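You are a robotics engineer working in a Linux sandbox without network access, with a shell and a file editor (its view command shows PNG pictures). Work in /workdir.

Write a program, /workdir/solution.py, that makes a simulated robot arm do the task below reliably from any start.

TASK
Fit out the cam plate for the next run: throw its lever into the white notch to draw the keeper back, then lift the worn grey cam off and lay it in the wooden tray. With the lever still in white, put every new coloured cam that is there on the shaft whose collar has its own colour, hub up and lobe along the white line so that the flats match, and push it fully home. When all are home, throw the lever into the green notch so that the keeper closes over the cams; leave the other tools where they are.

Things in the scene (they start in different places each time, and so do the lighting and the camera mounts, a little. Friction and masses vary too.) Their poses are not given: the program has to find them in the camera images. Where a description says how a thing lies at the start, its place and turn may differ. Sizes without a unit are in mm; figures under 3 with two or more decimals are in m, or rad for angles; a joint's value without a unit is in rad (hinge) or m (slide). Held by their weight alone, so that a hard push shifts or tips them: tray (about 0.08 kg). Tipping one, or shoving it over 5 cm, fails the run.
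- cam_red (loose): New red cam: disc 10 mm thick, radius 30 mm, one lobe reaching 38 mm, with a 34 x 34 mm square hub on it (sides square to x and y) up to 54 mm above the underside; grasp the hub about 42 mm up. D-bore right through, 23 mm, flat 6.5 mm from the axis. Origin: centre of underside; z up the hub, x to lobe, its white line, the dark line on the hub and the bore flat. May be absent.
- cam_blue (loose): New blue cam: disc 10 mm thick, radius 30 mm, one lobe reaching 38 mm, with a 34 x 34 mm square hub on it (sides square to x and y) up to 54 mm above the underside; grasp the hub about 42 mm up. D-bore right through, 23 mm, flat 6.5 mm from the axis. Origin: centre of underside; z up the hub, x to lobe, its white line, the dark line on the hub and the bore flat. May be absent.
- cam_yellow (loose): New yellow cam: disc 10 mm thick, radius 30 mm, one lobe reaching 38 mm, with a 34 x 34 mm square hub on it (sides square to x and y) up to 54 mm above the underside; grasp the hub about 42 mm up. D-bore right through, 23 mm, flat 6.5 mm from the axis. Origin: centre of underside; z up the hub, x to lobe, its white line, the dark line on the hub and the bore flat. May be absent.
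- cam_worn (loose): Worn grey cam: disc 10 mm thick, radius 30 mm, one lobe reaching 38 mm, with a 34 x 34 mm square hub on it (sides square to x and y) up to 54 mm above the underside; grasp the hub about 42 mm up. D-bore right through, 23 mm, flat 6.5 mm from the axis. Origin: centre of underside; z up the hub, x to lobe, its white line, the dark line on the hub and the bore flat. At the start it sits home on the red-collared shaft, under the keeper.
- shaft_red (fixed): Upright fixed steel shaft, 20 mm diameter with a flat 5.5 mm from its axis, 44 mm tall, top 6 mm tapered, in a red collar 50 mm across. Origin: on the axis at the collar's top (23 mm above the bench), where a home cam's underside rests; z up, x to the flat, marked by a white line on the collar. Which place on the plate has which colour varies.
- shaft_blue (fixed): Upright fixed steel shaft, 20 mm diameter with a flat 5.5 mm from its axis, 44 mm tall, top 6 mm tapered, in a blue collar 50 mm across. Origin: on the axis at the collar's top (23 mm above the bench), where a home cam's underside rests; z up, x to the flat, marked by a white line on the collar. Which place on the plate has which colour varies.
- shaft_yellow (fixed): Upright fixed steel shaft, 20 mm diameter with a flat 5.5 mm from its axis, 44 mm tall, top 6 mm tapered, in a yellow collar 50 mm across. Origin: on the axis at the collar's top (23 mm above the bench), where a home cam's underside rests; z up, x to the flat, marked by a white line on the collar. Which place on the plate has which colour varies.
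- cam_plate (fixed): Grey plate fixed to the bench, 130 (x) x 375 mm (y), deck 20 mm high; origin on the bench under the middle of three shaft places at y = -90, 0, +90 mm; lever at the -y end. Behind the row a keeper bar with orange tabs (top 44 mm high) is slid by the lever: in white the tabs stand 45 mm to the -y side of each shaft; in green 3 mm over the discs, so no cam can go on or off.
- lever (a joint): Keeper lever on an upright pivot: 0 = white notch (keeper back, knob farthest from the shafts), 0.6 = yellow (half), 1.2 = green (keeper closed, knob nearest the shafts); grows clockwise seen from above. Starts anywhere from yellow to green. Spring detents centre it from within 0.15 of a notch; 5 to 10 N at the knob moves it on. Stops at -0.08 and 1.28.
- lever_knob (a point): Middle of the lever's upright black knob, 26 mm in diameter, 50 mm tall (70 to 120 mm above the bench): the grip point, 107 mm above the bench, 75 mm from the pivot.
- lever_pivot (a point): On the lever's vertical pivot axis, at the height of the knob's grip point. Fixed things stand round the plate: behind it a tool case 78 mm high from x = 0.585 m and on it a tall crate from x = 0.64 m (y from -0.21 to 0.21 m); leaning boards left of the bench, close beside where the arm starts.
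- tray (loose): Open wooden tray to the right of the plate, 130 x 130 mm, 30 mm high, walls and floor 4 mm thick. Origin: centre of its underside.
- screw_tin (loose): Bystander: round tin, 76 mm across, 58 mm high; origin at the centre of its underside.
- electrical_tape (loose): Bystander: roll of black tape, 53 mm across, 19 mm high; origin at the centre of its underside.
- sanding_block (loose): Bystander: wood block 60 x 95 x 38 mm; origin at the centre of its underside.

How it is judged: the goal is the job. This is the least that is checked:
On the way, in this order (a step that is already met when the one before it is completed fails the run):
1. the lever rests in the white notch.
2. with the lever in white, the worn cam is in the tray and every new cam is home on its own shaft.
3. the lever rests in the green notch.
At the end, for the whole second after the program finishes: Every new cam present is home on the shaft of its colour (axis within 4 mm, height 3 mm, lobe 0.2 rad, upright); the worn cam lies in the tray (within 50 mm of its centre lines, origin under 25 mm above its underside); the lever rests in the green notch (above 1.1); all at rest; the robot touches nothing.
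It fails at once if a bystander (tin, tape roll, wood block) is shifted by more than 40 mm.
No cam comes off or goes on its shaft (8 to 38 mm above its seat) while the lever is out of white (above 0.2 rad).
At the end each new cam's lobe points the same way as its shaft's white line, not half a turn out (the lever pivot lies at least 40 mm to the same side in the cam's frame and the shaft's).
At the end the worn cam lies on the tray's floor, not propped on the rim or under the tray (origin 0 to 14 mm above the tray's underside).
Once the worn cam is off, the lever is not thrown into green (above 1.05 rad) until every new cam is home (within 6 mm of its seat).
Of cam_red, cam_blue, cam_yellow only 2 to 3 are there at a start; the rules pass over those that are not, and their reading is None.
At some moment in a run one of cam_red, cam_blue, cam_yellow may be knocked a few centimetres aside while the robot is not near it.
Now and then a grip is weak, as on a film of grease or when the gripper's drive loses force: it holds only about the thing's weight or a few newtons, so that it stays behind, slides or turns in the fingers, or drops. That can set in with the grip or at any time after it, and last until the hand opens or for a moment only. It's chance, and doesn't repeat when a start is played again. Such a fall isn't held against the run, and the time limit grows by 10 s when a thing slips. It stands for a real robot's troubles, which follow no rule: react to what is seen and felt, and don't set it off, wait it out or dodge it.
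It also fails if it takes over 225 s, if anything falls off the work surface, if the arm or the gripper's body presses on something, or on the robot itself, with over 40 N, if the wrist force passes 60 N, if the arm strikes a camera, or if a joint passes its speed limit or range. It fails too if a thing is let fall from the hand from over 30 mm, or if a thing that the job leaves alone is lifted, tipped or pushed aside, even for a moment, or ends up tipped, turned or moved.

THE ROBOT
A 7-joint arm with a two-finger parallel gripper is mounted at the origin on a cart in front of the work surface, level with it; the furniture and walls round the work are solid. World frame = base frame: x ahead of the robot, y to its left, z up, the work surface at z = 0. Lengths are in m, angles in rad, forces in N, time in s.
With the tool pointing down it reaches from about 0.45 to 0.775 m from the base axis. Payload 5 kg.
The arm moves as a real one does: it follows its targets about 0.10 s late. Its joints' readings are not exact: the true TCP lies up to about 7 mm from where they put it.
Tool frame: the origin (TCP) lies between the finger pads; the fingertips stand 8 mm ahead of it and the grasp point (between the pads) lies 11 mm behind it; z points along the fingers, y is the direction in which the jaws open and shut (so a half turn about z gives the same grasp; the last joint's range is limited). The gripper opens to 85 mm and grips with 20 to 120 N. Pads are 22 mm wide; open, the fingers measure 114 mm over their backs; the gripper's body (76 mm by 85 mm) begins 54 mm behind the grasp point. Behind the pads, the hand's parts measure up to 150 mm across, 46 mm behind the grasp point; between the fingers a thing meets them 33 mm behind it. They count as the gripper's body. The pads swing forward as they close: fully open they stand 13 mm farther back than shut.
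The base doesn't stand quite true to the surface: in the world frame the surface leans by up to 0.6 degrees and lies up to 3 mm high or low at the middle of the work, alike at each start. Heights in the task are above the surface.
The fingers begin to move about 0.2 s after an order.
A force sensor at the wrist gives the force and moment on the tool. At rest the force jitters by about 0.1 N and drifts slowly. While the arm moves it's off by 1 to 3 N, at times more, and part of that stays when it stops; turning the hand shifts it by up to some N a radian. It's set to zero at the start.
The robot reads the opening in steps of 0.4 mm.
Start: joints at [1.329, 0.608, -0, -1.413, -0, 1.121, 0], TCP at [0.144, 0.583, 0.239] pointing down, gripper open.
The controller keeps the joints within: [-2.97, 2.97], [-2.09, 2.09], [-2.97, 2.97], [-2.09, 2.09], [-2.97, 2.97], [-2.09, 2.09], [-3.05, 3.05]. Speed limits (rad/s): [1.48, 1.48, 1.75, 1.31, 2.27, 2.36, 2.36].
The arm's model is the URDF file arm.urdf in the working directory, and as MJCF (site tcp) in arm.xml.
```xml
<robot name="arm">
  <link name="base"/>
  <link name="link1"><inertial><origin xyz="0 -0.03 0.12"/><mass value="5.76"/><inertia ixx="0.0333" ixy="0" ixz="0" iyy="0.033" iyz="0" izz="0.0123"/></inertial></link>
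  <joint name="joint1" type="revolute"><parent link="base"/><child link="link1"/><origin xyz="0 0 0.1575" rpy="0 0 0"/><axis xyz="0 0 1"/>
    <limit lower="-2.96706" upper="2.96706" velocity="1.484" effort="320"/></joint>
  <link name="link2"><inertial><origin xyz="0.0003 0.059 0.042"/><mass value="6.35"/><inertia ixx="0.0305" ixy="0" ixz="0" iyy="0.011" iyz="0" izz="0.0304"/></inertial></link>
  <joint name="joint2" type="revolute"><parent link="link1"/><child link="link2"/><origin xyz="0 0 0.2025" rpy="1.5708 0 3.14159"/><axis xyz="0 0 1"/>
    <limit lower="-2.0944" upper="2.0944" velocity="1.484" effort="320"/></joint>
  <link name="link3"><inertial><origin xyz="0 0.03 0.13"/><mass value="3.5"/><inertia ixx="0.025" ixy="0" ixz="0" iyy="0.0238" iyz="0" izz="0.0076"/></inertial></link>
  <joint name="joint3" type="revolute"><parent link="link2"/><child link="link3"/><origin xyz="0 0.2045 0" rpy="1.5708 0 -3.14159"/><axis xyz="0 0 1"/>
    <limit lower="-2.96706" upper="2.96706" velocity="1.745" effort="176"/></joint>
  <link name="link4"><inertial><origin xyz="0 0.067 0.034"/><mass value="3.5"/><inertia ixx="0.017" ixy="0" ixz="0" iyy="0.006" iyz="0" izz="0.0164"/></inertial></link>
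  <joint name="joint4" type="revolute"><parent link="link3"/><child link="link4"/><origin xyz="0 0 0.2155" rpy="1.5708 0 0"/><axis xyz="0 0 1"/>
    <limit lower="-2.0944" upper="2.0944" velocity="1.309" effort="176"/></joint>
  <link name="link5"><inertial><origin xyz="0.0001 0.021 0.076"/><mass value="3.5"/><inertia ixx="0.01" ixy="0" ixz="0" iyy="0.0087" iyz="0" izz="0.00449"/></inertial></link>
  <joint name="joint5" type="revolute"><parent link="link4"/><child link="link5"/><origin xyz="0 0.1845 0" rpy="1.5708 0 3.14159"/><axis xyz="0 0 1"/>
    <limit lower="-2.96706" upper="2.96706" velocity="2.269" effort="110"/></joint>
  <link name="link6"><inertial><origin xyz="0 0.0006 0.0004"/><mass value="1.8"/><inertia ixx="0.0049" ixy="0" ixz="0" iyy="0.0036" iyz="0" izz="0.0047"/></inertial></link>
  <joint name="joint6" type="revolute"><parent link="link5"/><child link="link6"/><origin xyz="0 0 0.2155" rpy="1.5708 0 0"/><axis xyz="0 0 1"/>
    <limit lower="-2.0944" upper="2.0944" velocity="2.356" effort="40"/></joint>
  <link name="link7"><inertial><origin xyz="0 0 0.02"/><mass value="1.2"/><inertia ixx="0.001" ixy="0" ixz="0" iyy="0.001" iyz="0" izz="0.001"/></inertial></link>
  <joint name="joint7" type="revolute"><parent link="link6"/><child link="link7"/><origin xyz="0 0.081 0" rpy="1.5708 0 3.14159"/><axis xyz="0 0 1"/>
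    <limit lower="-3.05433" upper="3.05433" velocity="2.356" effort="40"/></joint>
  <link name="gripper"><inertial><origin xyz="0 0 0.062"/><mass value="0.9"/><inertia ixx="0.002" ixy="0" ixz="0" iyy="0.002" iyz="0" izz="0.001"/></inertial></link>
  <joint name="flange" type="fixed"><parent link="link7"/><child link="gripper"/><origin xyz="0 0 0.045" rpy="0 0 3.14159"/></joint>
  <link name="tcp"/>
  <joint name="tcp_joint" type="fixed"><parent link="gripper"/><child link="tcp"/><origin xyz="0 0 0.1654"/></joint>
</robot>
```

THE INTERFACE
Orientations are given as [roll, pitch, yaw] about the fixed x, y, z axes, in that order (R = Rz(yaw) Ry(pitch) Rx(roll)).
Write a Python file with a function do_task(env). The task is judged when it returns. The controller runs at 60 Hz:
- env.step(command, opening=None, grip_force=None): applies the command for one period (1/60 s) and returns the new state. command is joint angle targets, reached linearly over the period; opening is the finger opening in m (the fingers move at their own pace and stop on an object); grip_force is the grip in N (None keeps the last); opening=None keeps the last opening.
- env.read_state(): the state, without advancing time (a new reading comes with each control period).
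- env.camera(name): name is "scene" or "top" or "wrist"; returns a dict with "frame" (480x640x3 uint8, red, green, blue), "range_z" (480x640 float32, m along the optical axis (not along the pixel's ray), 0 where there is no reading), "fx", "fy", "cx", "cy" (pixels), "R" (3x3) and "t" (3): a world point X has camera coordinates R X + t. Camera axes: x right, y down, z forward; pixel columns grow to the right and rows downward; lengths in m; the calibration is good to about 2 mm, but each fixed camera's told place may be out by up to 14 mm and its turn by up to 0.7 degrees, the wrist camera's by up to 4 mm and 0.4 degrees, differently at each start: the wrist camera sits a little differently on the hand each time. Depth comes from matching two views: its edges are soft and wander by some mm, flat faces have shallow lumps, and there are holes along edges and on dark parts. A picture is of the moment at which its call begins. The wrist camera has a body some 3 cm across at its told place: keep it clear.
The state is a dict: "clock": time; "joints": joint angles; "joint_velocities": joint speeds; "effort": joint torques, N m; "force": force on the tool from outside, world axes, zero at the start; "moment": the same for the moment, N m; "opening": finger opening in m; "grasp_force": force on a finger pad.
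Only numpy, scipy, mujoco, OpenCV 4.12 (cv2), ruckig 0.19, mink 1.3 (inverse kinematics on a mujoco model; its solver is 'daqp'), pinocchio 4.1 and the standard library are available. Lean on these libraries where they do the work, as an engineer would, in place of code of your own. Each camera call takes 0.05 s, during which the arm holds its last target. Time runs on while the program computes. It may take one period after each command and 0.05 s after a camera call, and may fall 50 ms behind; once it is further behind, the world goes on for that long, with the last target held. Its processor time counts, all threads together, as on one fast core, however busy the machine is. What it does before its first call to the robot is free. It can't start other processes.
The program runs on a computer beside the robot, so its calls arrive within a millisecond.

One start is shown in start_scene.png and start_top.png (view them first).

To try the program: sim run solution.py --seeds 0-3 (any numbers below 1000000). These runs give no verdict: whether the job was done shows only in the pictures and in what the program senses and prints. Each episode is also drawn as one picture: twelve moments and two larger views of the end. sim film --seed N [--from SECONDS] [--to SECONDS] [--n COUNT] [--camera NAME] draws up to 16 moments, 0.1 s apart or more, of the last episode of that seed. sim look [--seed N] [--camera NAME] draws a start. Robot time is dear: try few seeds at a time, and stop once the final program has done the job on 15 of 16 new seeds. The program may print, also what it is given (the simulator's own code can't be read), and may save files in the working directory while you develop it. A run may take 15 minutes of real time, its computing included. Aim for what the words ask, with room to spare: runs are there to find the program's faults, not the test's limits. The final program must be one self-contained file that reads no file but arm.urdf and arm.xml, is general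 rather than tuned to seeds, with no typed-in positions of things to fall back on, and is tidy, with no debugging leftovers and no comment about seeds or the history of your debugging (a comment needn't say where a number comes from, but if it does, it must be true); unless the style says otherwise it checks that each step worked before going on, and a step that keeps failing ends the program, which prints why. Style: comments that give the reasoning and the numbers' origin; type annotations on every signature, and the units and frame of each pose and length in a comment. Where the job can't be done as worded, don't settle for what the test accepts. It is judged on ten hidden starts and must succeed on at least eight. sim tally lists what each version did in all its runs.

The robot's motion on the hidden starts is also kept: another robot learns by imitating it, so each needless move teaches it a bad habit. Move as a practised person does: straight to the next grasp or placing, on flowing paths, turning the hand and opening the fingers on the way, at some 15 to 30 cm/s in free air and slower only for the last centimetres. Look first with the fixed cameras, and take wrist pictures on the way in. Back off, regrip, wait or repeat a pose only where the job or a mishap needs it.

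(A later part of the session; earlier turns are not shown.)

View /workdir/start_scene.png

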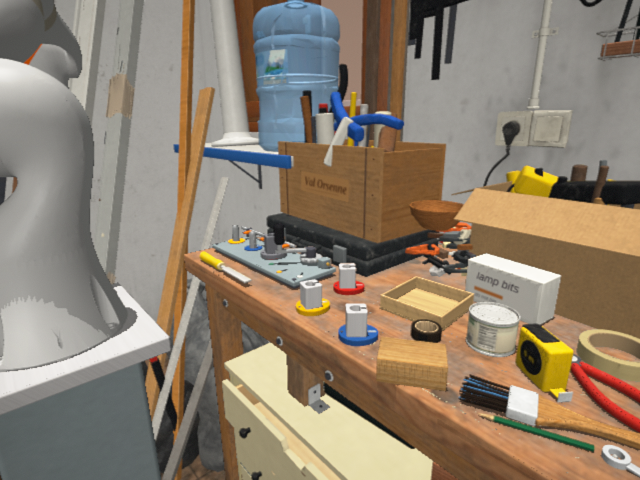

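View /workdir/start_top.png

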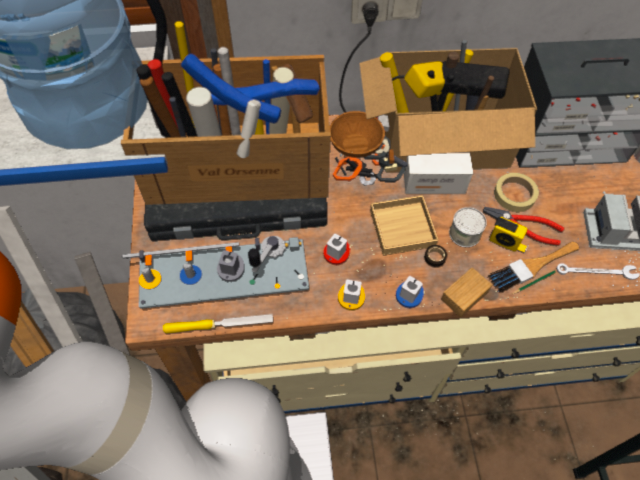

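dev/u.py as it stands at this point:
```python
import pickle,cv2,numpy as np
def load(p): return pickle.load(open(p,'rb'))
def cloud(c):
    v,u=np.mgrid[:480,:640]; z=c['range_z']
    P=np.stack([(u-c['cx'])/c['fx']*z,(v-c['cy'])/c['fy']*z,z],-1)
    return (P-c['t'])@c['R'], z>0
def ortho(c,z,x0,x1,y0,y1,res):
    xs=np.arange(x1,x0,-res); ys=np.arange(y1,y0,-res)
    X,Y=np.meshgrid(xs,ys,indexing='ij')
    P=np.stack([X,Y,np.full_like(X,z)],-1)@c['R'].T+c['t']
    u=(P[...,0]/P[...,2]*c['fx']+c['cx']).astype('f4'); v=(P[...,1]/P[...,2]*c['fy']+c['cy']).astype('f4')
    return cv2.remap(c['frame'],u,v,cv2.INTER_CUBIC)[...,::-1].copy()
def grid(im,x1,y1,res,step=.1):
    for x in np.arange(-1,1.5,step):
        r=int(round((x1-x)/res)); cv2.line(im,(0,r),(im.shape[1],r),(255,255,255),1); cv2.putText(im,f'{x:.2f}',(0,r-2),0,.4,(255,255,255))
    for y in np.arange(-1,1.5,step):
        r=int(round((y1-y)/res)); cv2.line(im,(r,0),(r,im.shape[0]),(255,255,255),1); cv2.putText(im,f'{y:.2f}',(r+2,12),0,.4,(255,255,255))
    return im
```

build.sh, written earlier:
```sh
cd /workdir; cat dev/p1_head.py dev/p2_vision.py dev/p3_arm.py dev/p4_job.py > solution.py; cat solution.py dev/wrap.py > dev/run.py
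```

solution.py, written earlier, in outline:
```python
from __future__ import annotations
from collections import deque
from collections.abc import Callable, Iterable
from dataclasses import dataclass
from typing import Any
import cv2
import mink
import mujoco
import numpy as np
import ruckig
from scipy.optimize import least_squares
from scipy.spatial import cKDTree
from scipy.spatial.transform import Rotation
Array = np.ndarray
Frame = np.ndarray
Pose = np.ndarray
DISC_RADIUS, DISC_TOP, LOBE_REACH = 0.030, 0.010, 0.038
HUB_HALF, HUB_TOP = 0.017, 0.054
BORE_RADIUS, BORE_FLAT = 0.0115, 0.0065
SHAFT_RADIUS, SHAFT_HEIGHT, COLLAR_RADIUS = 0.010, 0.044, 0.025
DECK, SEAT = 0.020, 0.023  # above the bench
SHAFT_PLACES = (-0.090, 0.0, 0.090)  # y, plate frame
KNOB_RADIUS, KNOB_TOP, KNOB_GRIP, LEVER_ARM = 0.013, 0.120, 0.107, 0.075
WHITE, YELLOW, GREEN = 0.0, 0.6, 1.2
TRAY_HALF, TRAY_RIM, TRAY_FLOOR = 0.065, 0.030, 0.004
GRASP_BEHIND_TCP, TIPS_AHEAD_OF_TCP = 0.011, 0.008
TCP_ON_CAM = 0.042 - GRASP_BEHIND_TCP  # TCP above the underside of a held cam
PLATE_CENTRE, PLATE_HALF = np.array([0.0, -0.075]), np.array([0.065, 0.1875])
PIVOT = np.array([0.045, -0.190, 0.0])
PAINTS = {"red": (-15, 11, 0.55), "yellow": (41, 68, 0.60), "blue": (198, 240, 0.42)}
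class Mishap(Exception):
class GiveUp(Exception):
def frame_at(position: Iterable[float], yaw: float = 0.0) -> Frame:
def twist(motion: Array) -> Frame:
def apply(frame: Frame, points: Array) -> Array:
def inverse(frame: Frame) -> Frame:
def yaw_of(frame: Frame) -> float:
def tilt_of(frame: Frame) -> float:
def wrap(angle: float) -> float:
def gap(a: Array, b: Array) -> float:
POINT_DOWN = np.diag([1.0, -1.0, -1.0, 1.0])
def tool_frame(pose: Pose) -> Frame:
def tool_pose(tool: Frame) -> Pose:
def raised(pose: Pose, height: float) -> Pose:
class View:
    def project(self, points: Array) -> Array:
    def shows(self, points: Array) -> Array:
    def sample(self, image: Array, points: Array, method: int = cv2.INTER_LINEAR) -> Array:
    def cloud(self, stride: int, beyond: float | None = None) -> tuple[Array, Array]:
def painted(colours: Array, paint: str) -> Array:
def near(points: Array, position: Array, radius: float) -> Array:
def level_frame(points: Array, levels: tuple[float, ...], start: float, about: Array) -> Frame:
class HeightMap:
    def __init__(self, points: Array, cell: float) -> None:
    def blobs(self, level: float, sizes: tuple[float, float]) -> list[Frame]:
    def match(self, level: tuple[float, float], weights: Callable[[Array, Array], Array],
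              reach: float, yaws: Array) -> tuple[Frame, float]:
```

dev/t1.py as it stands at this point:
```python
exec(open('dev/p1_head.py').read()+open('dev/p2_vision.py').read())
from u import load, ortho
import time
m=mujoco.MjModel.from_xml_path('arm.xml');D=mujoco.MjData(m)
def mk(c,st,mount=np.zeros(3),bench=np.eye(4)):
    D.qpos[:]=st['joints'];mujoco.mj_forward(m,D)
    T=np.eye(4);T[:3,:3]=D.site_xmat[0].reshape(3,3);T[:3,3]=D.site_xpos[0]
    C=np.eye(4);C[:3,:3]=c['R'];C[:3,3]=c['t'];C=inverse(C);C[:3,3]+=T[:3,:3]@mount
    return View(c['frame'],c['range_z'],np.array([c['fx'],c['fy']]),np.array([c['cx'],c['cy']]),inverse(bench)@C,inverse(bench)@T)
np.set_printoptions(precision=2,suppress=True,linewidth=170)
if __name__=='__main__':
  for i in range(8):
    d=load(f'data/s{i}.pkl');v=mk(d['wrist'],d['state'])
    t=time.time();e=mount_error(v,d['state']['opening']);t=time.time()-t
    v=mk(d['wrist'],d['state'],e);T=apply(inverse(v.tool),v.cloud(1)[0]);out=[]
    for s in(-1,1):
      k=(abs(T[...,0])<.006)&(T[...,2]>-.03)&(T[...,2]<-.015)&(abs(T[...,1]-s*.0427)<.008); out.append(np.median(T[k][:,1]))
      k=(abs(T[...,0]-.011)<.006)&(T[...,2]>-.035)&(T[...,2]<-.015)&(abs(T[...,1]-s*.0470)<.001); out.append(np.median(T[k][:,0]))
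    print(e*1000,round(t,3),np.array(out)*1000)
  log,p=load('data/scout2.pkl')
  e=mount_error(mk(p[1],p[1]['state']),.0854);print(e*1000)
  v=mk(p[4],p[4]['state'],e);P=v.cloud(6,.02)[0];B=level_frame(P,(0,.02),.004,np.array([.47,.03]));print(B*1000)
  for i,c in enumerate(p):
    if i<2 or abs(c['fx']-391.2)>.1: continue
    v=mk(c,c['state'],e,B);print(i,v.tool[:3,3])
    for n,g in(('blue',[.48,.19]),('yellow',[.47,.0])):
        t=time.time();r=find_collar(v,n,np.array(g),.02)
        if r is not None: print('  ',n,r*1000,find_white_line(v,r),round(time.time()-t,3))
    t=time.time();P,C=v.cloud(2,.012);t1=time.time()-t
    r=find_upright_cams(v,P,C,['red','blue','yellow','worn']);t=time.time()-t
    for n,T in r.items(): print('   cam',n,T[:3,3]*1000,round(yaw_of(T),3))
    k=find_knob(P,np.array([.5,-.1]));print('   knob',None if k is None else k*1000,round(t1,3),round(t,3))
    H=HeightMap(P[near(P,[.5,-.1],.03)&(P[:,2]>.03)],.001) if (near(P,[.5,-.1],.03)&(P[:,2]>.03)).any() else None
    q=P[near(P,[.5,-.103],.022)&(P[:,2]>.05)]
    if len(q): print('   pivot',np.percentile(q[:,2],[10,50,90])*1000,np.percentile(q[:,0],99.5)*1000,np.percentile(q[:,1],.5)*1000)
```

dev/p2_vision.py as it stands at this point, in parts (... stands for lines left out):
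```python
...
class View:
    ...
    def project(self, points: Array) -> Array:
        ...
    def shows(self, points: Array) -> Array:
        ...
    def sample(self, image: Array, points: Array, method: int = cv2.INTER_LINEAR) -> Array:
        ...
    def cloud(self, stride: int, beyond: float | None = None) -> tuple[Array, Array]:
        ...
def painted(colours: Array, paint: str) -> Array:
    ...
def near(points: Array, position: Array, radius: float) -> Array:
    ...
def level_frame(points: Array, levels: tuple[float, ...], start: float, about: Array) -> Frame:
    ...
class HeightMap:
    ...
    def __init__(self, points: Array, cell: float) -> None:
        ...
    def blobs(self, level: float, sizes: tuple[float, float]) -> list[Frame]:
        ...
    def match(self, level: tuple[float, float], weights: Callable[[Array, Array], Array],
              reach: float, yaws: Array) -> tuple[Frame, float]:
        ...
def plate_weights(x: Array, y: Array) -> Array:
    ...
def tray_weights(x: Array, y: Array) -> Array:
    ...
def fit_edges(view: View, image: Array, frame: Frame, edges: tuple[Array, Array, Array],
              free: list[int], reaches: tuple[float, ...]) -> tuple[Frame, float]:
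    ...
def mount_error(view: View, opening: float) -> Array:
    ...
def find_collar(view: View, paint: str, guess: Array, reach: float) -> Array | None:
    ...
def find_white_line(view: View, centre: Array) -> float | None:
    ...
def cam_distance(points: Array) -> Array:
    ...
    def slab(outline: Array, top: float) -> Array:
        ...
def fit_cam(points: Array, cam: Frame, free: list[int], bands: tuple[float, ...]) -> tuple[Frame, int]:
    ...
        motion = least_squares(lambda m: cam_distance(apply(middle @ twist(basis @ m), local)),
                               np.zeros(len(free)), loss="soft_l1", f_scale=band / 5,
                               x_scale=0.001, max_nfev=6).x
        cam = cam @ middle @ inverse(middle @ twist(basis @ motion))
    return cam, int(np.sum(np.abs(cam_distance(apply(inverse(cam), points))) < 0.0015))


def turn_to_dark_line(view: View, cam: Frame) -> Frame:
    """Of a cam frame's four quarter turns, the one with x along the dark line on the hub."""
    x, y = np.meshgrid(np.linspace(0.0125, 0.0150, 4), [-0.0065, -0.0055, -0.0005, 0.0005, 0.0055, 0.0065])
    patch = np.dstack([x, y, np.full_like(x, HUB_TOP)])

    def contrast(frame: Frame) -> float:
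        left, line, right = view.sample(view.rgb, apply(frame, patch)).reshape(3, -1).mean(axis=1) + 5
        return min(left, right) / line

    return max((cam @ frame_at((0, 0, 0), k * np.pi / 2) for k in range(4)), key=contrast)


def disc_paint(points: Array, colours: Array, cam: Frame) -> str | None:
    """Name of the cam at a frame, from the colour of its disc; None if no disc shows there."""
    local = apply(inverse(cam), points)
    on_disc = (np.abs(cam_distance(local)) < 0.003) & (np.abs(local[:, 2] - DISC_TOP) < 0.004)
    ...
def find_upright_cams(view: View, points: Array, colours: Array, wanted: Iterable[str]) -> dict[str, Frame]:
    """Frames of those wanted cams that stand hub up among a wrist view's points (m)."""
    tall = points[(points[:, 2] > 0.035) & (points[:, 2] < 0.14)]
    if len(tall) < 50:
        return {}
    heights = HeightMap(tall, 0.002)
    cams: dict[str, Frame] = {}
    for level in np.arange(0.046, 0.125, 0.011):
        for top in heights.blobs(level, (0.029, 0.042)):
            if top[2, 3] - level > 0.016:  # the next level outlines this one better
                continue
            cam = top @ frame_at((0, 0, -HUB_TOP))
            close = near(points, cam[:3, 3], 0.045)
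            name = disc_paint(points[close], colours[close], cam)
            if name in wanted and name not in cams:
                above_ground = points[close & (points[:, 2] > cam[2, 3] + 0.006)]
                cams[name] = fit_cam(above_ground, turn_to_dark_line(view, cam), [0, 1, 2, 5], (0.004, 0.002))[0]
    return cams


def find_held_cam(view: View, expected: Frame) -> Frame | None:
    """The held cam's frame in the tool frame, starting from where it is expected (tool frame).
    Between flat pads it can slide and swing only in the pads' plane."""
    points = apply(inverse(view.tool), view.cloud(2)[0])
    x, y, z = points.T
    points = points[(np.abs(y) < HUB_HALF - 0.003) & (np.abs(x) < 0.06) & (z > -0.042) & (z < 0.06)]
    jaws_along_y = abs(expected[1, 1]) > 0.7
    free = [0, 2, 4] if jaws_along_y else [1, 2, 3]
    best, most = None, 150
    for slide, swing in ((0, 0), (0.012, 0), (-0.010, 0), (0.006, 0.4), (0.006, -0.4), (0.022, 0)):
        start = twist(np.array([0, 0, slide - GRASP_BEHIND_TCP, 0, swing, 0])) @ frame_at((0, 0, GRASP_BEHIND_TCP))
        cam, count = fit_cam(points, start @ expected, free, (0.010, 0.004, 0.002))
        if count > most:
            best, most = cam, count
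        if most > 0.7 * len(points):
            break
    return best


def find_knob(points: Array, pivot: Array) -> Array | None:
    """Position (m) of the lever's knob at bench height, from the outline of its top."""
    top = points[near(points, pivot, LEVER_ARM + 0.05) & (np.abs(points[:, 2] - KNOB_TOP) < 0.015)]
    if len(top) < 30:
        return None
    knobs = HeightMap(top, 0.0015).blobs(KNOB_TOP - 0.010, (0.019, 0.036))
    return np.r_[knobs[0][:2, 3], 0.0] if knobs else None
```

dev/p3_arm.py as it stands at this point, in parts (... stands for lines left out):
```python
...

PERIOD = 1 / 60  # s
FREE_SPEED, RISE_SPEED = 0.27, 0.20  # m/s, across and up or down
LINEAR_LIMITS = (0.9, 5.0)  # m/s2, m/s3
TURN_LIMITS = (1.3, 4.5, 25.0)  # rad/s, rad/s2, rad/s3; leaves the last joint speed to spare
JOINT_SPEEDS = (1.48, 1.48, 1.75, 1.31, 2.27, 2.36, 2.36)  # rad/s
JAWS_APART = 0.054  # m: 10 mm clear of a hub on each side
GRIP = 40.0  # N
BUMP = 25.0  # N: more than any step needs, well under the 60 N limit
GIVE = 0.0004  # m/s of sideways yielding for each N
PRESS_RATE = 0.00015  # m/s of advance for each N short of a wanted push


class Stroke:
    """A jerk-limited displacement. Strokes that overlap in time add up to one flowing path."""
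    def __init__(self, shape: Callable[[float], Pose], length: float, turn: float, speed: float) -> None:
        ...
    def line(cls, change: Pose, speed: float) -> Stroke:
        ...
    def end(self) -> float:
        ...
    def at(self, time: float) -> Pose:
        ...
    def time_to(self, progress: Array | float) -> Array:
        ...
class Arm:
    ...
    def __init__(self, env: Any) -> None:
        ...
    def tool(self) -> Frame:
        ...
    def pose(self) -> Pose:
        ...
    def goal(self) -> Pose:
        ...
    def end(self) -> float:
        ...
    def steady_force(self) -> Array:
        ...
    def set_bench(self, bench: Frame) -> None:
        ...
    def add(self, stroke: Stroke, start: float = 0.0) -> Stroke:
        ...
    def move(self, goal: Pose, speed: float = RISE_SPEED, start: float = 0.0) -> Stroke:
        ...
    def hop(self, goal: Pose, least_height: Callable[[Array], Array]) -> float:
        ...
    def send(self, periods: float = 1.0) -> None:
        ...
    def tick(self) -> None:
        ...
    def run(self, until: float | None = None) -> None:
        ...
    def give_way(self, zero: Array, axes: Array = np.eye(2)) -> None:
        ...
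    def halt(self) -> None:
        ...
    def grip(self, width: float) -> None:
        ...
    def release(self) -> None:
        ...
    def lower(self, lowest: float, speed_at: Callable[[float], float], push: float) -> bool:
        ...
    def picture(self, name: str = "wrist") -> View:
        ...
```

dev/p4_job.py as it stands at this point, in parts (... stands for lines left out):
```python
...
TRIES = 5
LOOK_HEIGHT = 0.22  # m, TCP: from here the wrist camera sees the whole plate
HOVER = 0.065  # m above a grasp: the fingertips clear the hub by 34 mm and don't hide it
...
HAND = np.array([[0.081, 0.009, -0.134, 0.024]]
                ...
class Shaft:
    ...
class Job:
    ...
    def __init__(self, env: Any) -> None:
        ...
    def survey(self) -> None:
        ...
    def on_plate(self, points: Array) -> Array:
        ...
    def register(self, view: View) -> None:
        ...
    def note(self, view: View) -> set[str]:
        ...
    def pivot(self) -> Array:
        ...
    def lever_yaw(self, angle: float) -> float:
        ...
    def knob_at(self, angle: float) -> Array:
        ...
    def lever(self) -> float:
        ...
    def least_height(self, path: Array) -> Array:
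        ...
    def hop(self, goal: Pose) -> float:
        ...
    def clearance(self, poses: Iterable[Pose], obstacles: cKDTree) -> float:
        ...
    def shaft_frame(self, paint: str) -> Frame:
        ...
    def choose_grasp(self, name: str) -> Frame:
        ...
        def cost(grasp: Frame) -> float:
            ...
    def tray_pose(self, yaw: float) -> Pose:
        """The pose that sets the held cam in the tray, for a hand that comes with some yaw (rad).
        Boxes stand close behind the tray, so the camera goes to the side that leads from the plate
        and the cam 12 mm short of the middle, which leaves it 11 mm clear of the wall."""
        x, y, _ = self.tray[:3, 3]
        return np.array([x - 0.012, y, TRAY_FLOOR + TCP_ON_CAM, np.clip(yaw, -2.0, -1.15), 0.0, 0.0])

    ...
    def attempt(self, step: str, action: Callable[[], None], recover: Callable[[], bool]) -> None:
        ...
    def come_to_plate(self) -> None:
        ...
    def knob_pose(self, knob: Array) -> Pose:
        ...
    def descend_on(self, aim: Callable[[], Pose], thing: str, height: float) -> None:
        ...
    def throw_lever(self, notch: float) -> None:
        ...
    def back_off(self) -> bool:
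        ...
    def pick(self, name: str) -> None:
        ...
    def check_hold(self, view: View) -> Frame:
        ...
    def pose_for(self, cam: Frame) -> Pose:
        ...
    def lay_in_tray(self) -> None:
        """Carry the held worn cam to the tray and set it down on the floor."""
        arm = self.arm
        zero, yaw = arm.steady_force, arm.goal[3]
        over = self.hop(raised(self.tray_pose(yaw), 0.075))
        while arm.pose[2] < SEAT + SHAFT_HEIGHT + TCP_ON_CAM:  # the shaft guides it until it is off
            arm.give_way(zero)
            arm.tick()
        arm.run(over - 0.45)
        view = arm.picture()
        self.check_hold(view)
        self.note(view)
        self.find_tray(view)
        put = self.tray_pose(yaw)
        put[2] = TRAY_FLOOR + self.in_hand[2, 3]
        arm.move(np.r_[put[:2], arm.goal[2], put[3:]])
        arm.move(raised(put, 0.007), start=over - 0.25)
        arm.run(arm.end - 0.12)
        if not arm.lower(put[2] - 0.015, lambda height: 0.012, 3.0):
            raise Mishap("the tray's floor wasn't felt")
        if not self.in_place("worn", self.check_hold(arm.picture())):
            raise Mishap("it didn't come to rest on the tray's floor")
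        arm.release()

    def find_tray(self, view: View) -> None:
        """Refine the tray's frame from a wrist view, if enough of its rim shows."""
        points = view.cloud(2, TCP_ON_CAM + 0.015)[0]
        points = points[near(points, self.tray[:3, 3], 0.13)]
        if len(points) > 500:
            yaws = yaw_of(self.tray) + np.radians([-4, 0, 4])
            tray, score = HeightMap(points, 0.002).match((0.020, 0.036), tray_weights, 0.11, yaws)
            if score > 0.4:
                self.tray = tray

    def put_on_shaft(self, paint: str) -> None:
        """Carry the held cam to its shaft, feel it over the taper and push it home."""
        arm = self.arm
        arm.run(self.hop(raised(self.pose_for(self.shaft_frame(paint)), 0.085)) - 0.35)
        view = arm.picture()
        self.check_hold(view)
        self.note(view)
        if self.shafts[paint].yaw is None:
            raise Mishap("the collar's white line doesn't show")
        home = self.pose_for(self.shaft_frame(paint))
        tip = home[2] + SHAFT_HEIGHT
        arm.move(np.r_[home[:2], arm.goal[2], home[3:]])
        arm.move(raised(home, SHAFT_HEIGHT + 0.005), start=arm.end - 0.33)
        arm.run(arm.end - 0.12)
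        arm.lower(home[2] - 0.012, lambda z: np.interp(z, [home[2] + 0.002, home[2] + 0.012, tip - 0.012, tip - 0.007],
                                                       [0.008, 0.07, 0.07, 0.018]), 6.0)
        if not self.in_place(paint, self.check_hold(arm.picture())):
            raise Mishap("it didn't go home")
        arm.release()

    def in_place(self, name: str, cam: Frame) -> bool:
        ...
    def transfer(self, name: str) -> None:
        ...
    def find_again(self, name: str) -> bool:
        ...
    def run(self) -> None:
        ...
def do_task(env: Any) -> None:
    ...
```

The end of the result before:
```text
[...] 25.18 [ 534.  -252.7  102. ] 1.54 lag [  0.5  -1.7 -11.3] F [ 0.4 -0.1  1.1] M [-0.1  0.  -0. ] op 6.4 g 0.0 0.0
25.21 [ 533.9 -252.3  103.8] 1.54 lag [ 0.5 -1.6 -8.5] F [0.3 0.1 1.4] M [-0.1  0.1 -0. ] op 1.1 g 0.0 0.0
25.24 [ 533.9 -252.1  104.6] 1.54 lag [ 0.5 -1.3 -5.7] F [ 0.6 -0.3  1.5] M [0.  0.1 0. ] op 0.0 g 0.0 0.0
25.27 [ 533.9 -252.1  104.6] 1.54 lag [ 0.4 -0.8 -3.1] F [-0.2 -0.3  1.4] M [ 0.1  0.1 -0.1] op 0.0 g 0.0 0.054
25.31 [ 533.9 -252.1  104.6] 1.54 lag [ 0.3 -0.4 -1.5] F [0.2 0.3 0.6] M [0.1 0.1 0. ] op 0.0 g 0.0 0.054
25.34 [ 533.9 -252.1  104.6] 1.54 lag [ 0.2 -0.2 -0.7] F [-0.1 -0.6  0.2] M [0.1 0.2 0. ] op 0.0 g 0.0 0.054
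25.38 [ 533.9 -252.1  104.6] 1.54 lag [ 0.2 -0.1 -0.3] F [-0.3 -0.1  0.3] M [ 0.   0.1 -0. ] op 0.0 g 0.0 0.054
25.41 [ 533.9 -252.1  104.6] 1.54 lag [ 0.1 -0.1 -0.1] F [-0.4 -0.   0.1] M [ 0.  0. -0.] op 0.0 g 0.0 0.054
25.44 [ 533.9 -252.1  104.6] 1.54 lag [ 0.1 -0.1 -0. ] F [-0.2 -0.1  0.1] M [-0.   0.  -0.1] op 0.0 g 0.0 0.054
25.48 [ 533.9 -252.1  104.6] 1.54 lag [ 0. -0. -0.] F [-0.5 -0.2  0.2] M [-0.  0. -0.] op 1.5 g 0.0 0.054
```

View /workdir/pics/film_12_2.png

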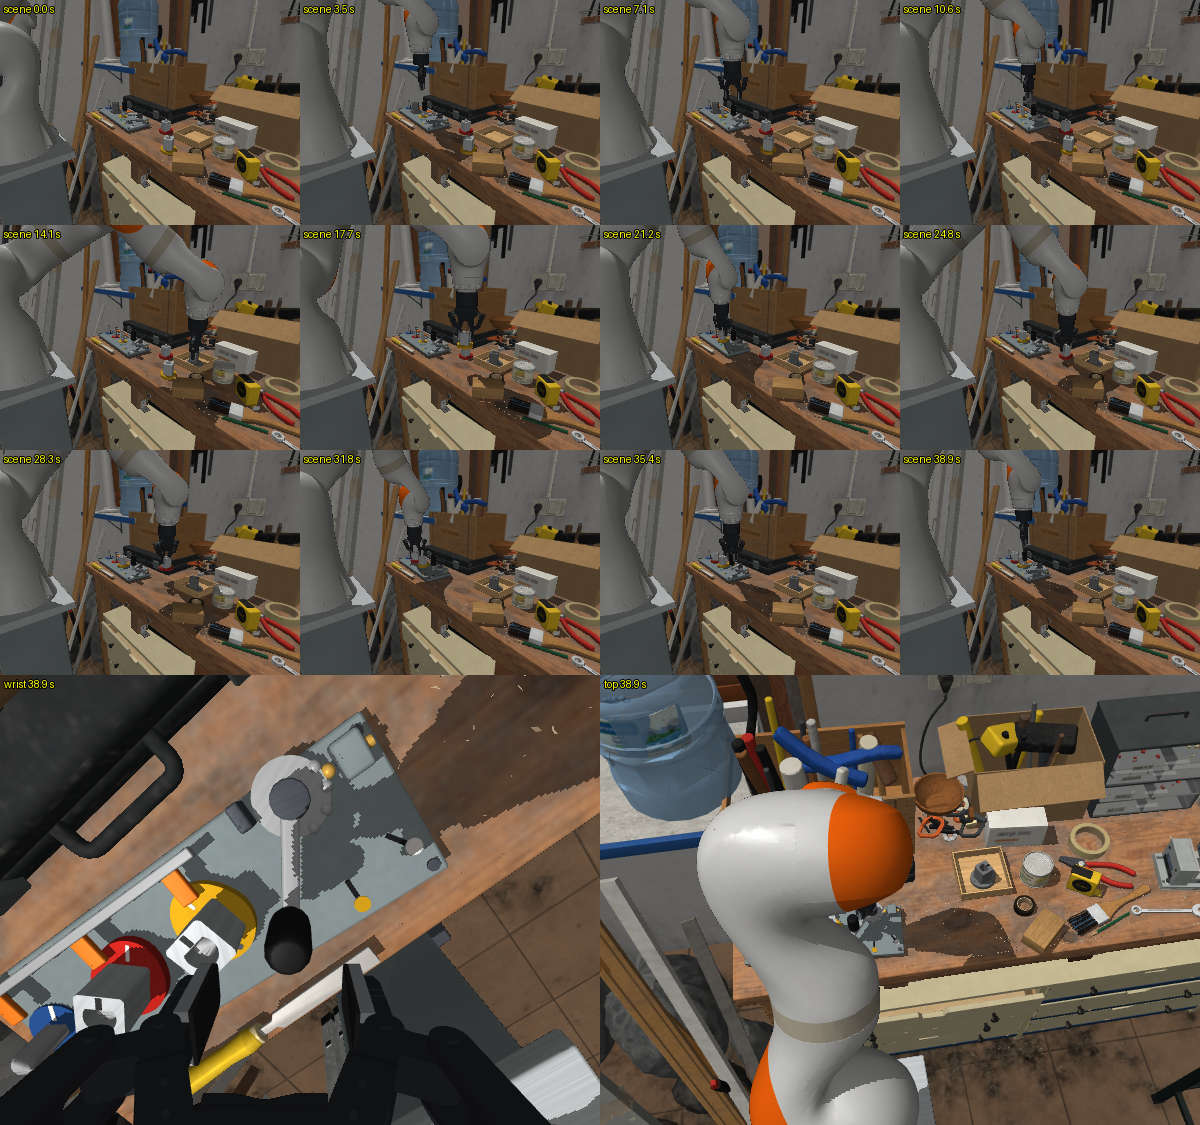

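```bash
cd /workdir; python - <<'E'
s=open('dev/p2_vision.py').read()
s=s.replace('''def turn_to_dark_line(view: View, cam: Frame) -> Frame:
    """Of a cam frame's four quarter turns, the one with x along the dark line on the hub."""
    x, y = np.meshgrid(np.linspace(0.0125, 0.0150, 4), [-0.0065, -0.0055, -0.0005, 0.0005, 0.0055, 0.0065])
    patch = np.dstack([x, y, np.full_like(x, HUB_TOP)])

    def contrast(frame: Frame) -> float:
        left, line, right = view.sample(view.rgb, apply(frame, patch)).reshape(3, -1).mean(axis=1) + 5
        return min(left, right) / line

    return max((cam @ frame_at((0, 0, 0), k * np.pi / 2) for k in range(4)), key=contrast)
''','''def turn_to_lobe(view: View, points: Array, cam: Frame) -> Frame:
    """Of a cam frame's four quarter turns, the one with x towards the lobe: that side of the hub's
    top bears the dark line, and the bore's flat leaves more of it for the points (m) to lie on."""
    x, y = np.meshgrid(np.linspace(0.0130, 0.0150, 4), [-0.0055, -0.0045, -0.0005, 0.0005, 0.0045, 0.0055])
    patch = np.dstack([x, y, np.full_like(x, HUB_TOP)])

    def evidence(frame: Frame) -> float:
        left, line, right = view.sample(view.rgb, apply(frame, patch)).reshape(3, -1).mean(axis=1) + 5
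        local = apply(inverse(frame), points)
        top = local[local[:, 2] > HUB_TOP - 0.003]
        by_flat = np.sum((np.abs(top[:, 0] - 0.008) < 0.002) & (np.abs(top[:, 1]) < 0.005))
        return np.log(min(left, right) / line) + 10 * by_flat / max(len(top), 1)

    return max((cam @ frame_at((0, 0, 0), k * np.pi / 2) for k in range(4)), key=evidence)
''')
s=s.replace('''                cams[name] = fit_cam(above_ground, turn_to_dark_line(view, cam), [0, 1, 2, 5], (0.004, 0.002))[0]
''','''                cam = turn_to_lobe(view, above_ground, fit_cam(above_ground, cam, [0, 1, 2, 5], (0.004,))[0])
                cams[name] = fit_cam(above_ground, cam, [0, 1, 2, 5], (0.002,))[0]
''')
a=s.index("    best, most = None, 150");b=s.index("def find_knob")
s=s[:a]+'''    best, most = None, 150
    if len(points) < most:
        return None
    slide = np.percentile(points[:, 2], 5) - apply(expected, np.array([0, 0, HUB_TOP]))[2]
    for swing in (0.0, 0.3, -0.3, 0.6, -0.6):
        start = twist(np.array([0, 0, -GRASP_BEHIND_TCP, 0, swing, 0])) @ frame_at((0, 0, GRASP_BEHIND_TCP + slide))
        cam, count = fit_cam(points, start @ expected, free, (0.008, 0.004, 0.002))
        if count > most:
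            best, most = cam, count
        if most > 0.85 * len(points):
            break
    return best


'''+s[b:]
open('dev/p2_vision.py','w').write(s)
s=open('dev/p3_arm.py').read()
s=s.replace("GRIP = 40.0  # N\n","GRIP = 22.0  # N: ample for a 1.5 N cam, and it lets a jammed one slide before the wrist is overloaded\n")
open('dev/p3_arm.py','w').write(s)
s=open('dev/p4_job.py').read()
s=s.replace("put[2] = TRAY_FLOOR + self.in_hand[2, 3]","put[2] += self.in_hand[2, 3] - TCP_ON_CAM")
s=s.replace("        x, y, _ = self.tray[:3, 3]\n        return np.array([x - 0.012, y, TRAY_FLOOR","        x, y, z = self.tray[:3, 3]\n        return np.array([x - 0.012, y, z + TRAY_FLOOR")
s=s.replace('''            if score > 0.4:
                self.tray = tray
''','''            floor = points[near(points, tray[:3, 3], 0.05), 2]
            if score > 0.4 and len(floor) > 100:
                self.tray = frame_at((0, 0, np.median(floor) - TRAY_FLOOR)) @ tray
''')
s=s.replace("raised(put, 0.007)","raised(put, 0.004)").replace("lambda height: 0.012, 3.0","lambda height: 0.010, 3.0")
s=s.replace('''[home[2] + 0.002, home[2] + 0.012, tip - 0.012, tip - 0.007],
                                                       [0.008, 0.07, 0.07, 0.018]), 6.0)''','''[home[2] + 0.001, home[2] + 0.010, tip - 0.010, tip - 0.006, tip - 0.002],
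                                                       [0.008, 0.08, 0.08, 0.025, 0.012]), 6.0)''')
s=s.replace("SHAFT_HEIGHT + 0.005), start","SHAFT_HEIGHT + 0.003), start")
open('dev/p4_job.py','w').write(s)
E
sh dev/build.sh; cat > dev/t6.py <<'E'
import sys; sys.path.insert(0,'.')
from solution import *
import solution
from u import load
np.set_printoptions(precision=1,suppress=True,linewidth=170)
log,p=load('data/run_174955.pkl')
for i in (6,7,9,10,14,15):
    v=View(**p[i][2]); 
    for k in range(1):
      E=inverse(frame_at((0,0,.031),(np.pi/2 if i>10 else 0))@POINT_DOWN)
      fc=solution.fit_cam
      def f(P,*a):
        r=fc(P,*a);print(round(r[1]/len(P),2),end=' ');return r
      solution.fit_cam=f
      for dz in(0,-.006,.008):
        T=find_held_cam(v,frame_at((0,0,dz))@E);print(T[:3,3]*1000,end='|')
      solution.fit_cam=fc
    print()
for i,(t,n,d) in enumerate(p):
    if i<2: continue
    v=View(**d);P,C=v.cloud(2,.046 if i in(6,7,9,10,14,15) else .012);print(i,{k:round(yaw_of(T),2) for k,T in find_upright_cams(v,P,C,['red','blue','yellow','worn']).items()})
E
python dev/t6.py; sim run dev/run.py --seeds 3-6
```

```text
0.97 [-0.6  0.  31.5]|0.97 [-0.6  0.  31.5]|0.97 [-0.6  0.  31.5]|
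0.8 0.39 0.8 0.39 0.8 [-0.4  0.  31.6]|0.8 0.39 0.8 0.39 0.8 [-0.4  0.  31.6]|0.8 0.39 0.8 0.39 0.8 [-0.4  0.  31.6]|
0.97 [ 0.5  0.  31.6]|0.97 [ 0.5  0.  31.6]|0.97 [ 0.5  0.  31.6]|
0.76 0.4 0.76 0.4 0.76 [ 0.5  0.  31.6]|0.76 0.4 0.76 0.4 0.76 [ 0.5  0.  31.6]|0.76 0.4 0.76 0.4 0.76 [ 0.5  0.  31.6]|
0.97 [ 1.5 -0.  32.2]|0.97 [ 1.5 -0.  32.2]|0.97 [ 1.5 -0.  32.2]|
0.7 0.38 0.7 0.39 0.7 [ 1.6 -0.  32.1]|0.7 0.38 0.7 0.39 0.7 [ 1.6 -0.  32.1]|0.7 0.38 0.7 0.39 0.7 [ 1.6 -0.  32.1]|
2 {'worn': -0.83}
3 {'worn': -0.79}
4 {'red': -0.03, 'yellow': 0.46}
5 {'worn': -0.8}
6 {'yellow': 0.47}
7 {}
8 {'yellow': 0.48}
9 {}
10 {}
11 {'red': -0.02}
12 {'red': -0.03}
13 {'red': -0.01}
14 {}
15 {}
16 {'yellow': 0.12}
17 {'yellow': 0.12}
seed 3: ran (45.18 s, 0.17 s of it while the program computed)
  peaks (forces smoothed over 0.04 s; joint_speed as a share of its limit): {'wrist_N': 16.2, 'joint_speed': 0.73}
  printed:
        . 2.8 #2 28ms knob 1.204 r76.5; shaft blue [489.9  84.4  23. ] 0.047; shaft yellow [491.3  -5.6  23. ] 0.743; worn [488.4 174.9  23. ] -0.514
      2.8 s  measure the plate: done
        . 3.6 #3 22ms knob 1.183 r75.3; shaft yellow [491.   -6.2  23.1] 0.754; yellow [ 428.2 -242.8    0. ] 0.269
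        . 6.9 #4 16ms knob 0.002 r76.7; red [ 522.6 -258.9    0.7] 0.631
      6.9 s  lever to white: done
        . 8.5 #5 20ms shaft blue [490.2  85.6  22.8] 0.038; worn [488.7 175.9  23.3] -0.527
     10.0 s  worn cam: it slipped out of the fingers
        . 11.0 #6 21ms shaft blue [490.4  85.6  22.8] 0.038; worn [489.2 176.4  23.3] -0.506
        . 11.3 #7 24ms shaft blue [490.4  85.6  22.8] 0.037; worn [488.9 176.1  23.2] -0.498
        . 15.0 #8 held [-0.6  0.  30.8] at [ 564.8 -326.   126.8] yaw -1.072 tilt 0.004
        . 15.0 #8 19ms blue [ 405.1 -338.3    0.4] -1.009
        . 16.3 #9 held [-0.4  0.  30.8] at [ 565.2 -391.     5.2] yaw -1.150 tilt 0.001
     16.6 s  worn cam: done
        . 17.9 #10 16ms blue [ 405.2 -338.2    1.1] -1.046
        . 21.1 #11 held [-0.1  0.  30.9] at [481.6  40.8 132.1] yaw -0.077 tilt 0.003
        . 21.1 #11 24ms shaft red [488.3 174.9  23.1] -0.524; shaft yellow [491.2  -5.5  22.9] 0.750
        . 23.3 #12 held [-0.2  0.  30.8] at [490.5  85.6  23.5] yaw 0.037 tilt 0.002
     23.6 s  blue cam: done
        . 25.4 #13 24ms knob 0.003 r76.2; red [ 522.4 -258.9    0.3] 0.646; yellow [ 426.4 -243.8    0.4] 0.215
        . 28.3 #14 held [ 0.  -0.  30.7] at [479.7 -48.7 133.8] yaw 0.653 tilt 0.008
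        . 28.3 #14 16ms shaft yellow [490.4  -6.4  22.7] 0.752
        . 30.5 #15 held [-0.3 -0.  30.7] at [490.3  -6.5  23.4] yaw 0.752 tilt 0.006
     30.8 s  yellow cam: done
        . 32.5 #16 16ms knob -0.004 r77.8; red [ 522.6 -260.6    0.4] 0.635
        . 36.0 #17 held [ 0.7  0.  30.8] at [492.3 130.3 132.2] yaw -0.403 tilt 0.011
        . 36.0 #17 12ms shaft red [488.3 174.7  23. ] -0.531
        . 38.1 #18 held [ 0.4  0.  30.6] at [488.2 174.5  23.7] yaw -0.531 tilt 0.004
     38.4 s  red cam: done
        . 40.2 #19 8ms knob 0.009 r76.6
        . 43.5 #20 8ms knob 1.188 r74.6
     43.5 s  lever to green: done
    log 160654 plate [489.9  84.4   0. ] yaw 0.016 tilt 0.000 tray [ 577.3 -391.3    0.7] yaw -0.070 tilt 0.000 mount [-0.1  0.   2. ]
seed 4: ran (42.01 s, 0.24 s of it while the program computed)
  peaks (forces smoothed over 0.04 s; joint_speed as a share of its limit): {'wrist_N': 19.02, 'joint_speed': 0.72}
  printed:
        . 2.6 #2 28ms knob 1.198 r75.3; shaft blue [504.6 208.2  23. ] -0.108; shaft yellow [497.4 118.2  23. ] -0.285; worn [489.9  28.5  23.1] -0.605
      2.6 s  measure the plate: done
        . 3.4 #3 23ms blue [ 415.3 -197.6    0.3] -0.461; knob 1.189 r75.7; worn [489.2  28.7  23.2] -0.564
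        . 6.7 #4 20ms knob 0.013 r76.2; worn [487.4  27.9  22.5] -0.609
      6.7 s  lever to white: done
        . 8.0 #5 16ms worn [489.   28.7  23.3] -0.614
        . 11.1 #6 held [-0.1  0.  30.8] at [ 554.9 -334.1  127.8] yaw -1.063 tilt 0.001
        . 11.1 #6 12ms yellow [ 393.1 -376.5    1.1] 0.613
        . 12.5 #7 held [ 0.1  0.  30.8] at [ 569.6 -406.3    5.6] yaw -1.150 tilt 0.006
     12.7 s  worn cam: done
        . 14.7 #8 12ms yellow [ 392.  -375.9    1.6] 0.604
        . 18.2 #9 held [ 0.3  0.  30.7] at [488.3  72.9 132.5] yaw -0.204 tilt 0.010
        . 18.2 #9 16ms shaft red [489.5  28.3  23. ] -0.606
        . 20.3 #10 held [ 0.1  0.  30.7] at [497.4 118.2  23.6] yaw -0.285 tilt 0.003
     20.6 s  yellow cam: done
        . 22.4 #11 24ms blue [ 413.6 -197.6    0.6] -0.454; knob 0.014 r78.5; red [ 516.4 -233.4    0.7] 0.244
        . 26.0 #12 held [-0.1  0.  30.5] at [495.4 166.4 131.8] yaw -0.144 tilt 0.000
        . 26.0 #12 8ms 
        . 28.1 #13 held [-0.2  0.  30.6] at [504.7 208.2  23.9] yaw -0.108 tilt 0.002
     28.4 s  blue cam: done
        . 30.6 #14 12ms red [ 516.  -235.2    0.5] 0.207
        . 33.5 #15 held [ 0.9 -0.  30.6] at [494.6 -15.3 132.3] yaw -0.469 tilt 0.010
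        . 33.5 #15 12ms shaft red [488.6  27.1  22.7] -0.603
        . 35.6 #16 held [ 0.8 -0.  30.6] at [488.6  27.1  23.6] yaw -0.603 tilt 0.002
     35.8 s  red cam: done
        . 37.0 #17 8ms knob 0.019 r78.1
        . 40.3 #18 12ms knob 1.183 r76.5
     40.3 s  lever to green: done
    log 164532 plate [497.4 118.2   0. ] yaw -0.080 tilt 0.000 tray [ 581.5 -406.2    1. ] yaw -0.070 tilt 0.000 mount [-0.4  0.1 -2.7]
seed 5: ran (38.16 s, 0.19 s of it while the program computed)
  peaks (forces smoothed over 0.04 s; joint_speed as a share of its limit): {'wrist_N': 17.25, 'joint_speed': 0.77}
  printed:
        . 2.7 #2 28ms knob 1.218 r75.2; shaft blue [475.5  23.8  23.1] -0.477; shaft yellow [483.9 203.7  22.9] 0.507; worn [479.3 114.2  23. ] -0.809
      2.7 s  measure the plate: done
        . 3.5 #3 32ms blue [ 471.8 -223.4    0. ] 0.697; knob 1.194 r75.5; shaft blue [475.   23.4  22.5] -0.468; worn [479.5 114.1  22.4] -0.795
        . 6.8 #4 16ms blue [ 471.1 -223.9   -0.1] 0.689; knob -0.014 r76.2
      6.8 s  lever to white: done
        . 8.2 #5 24ms shaft blue [475.   24.8  22.7] -0.478; worn [478.9 115.   22.8] -0.775
        . 11.7 #6 held [-0.6  0.  30.8] at [ 553.2 -337.   126.6] yaw -1.101 tilt 0.005
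        . 11.7 #6 12ms red [ 440.1 -338.2   -0.5] 0.251
        . 13.1 #7 held [-0.4  0.  30.8] at [ 564.2 -406.6    3.6] yaw -1.150 tilt 0.001
     13.3 s  worn cam: done
        . 15.4 #8 12ms blue [ 470.5 -224.4   -0.7] 0.685
        . 18.2 #9 held [ 0.3  0.  30.8] at [474.7 -19.8 133.9] yaw -0.269 tilt 0.008
        . 18.2 #9 15ms shaft red [479.2 113.5  22.3] -0.769
        . 20.4 #10 held [ 0.1  0.  30.8] at [474.9  24.8  22.8] yaw -0.478 tilt 0.004
     20.7 s  blue cam: done
        . 22.7 #11 16ms red [ 439.6 -338.2   -0.3] 0.230
     24.2 s  red cam: it slipped out of the fingers
        . 25.4 #12 16ms red [ 439.  -339.    -0.3] 0.220
        . 25.6 #13 16ms red [ 439.1 -339.    -0.4] 0.224
        . 29.1 #14 held [ 0.5 -0.  30.9] at [476.   70.3 131.2] yaw -0.675 tilt 0.006
        . 29.1 #14 8ms 
        . 31.3 #15 held [ 0.3 -0.  30.8] at [479.1 114.2  23.1] yaw -0.769 tilt 0.006
     31.6 s  red cam: done
        . 33.2 #16 8ms knob -0.008 r76.6
        . 36.5 #17 6ms knob 1.192 r75.3
     36.5 s  lever to green: done
    log 187510 plate [479.7 113.8   0. ] yaw -0.047 tilt 0.000 tray [ 576.3 -407.    -0.6] yaw 0.000 tilt 0.000 mount [-2.7 -0.8 -1.7]
seed 6: ran (41.73 s, 0.18 s of it while the program computed)
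  peaks (forces smoothed over 0.04 s; joint_speed as a share of its limit): {'wrist_N': 18.99, 'joint_speed': 0.67}
  printed:
        . 2.6 #2 28ms knob 0.600 r74.6; shaft blue [475.6 203.3  23. ] 0.544; shaft yellow [471.2  23.4  23. ] 0.426; worn [473.2 113.8  23.1] -0.302
      2.6 s  measure the plate: done
        . 3.5 #3 38ms blue [ 522.7 -240.2    0.3] -0.712; knob 0.576 r75.2; shaft yellow [470.   22.2  22.7] 0.441; worn [472.1 112.7  22.6] -0.291; yellow [ 435.8 -207.     0.2] 0.295
        . 6.4 #4 16ms blue [ 522.3 -240.2    0.5] -0.716; knob -0.013 r77.3
      6.4 s  lever to white: done
        . 7.6 #5 20ms shaft yellow [471.1  23.8  22.8] 0.431; worn [473.1 113.7  23.1] -0.263
        . 11.0 #6 held [-0.2 -0.  31.2] at [ 554.3 -310.2  127.8] yaw -1.022 tilt 0.001
        . 11.0 #6 7ms 
        . 12.4 #7 held [-0.  -0.  31.2] at [ 563.8 -384.3    4.8] yaw -1.150 tilt 0.005
     12.6 s  worn cam: done
        . 13.8 #8 16ms blue [ 521.5 -240.9    0.2] -0.717
        . 17.2 #9 held [-0.1 -0.  30.8] at [480.2 160.5 131.6] yaw 0.423 tilt 0.002
        . 17.2 #9 12ms 
        . 19.4 #10 held [-0.1 -0.  30.9] at [475.7 203.4  23.4] yaw 0.544 tilt 0.002
     19.7 s  blue cam: done
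        . 21.8 #11 16ms knob 0.001 r77.5; yellow [ 437.5 -203.     0.3] 0.251
        . 24.9 #12 held [ 0.5  0.  30.9] at [465.2 -20.7 133.7] yaw 0.396 tilt 0.007
        . 24.9 #12 16ms shaft red [472.4 112.6  22.6] -0.294
        . 27.0 #13 held [ 0.4  0.  31. ] at [471.1  23.7  23. ] yaw 0.431 tilt 0.001
     27.3 s  yellow cam: done
        . 29.1 #14 12ms red [ 394.8 -251.     0.2] 0.119
        . 29.7 #15 19ms red [ 395.  -250.7    0.3] 0.096
        . 32.8 #16 held [ 0.6 -0.  30.8] at [463.7  70.2 131.7] yaw -0.248 tilt 0.010
        . 32.8 #16 12ms shaft red [472.9 113.   22.7] -0.299
        . 35.0 #17 held [ 0.6 -0.  30.8] at [472.9 112.9  23.1] yaw -0.299 tilt 0.003
     35.3 s  red cam: done
        . 36.7 #18 8ms knob 0.001 r76.2
        . 40.0 #19 8ms knob 1.195 r75.1
     40.0 s  lever to green: done
    log 183250 plate [473.4 113.4   0. ] yaw -0.024 tilt 0.000 tray [ 575.8 -384.4    0.7] yaw 0.000 tilt 0.000 mount [ 0.2 -1.1  3. ]
seed 3 drawn, picture: /workdir/pics/film_16_3.png
seed 4 drawn, picture: /workdir/pics/film_16_4.png
seed 5 drawn, picture: /workdir/pics/film_16_5.png
seed 6 drawn, picture: /workdir/pics/film_16_6.png
4 run
```

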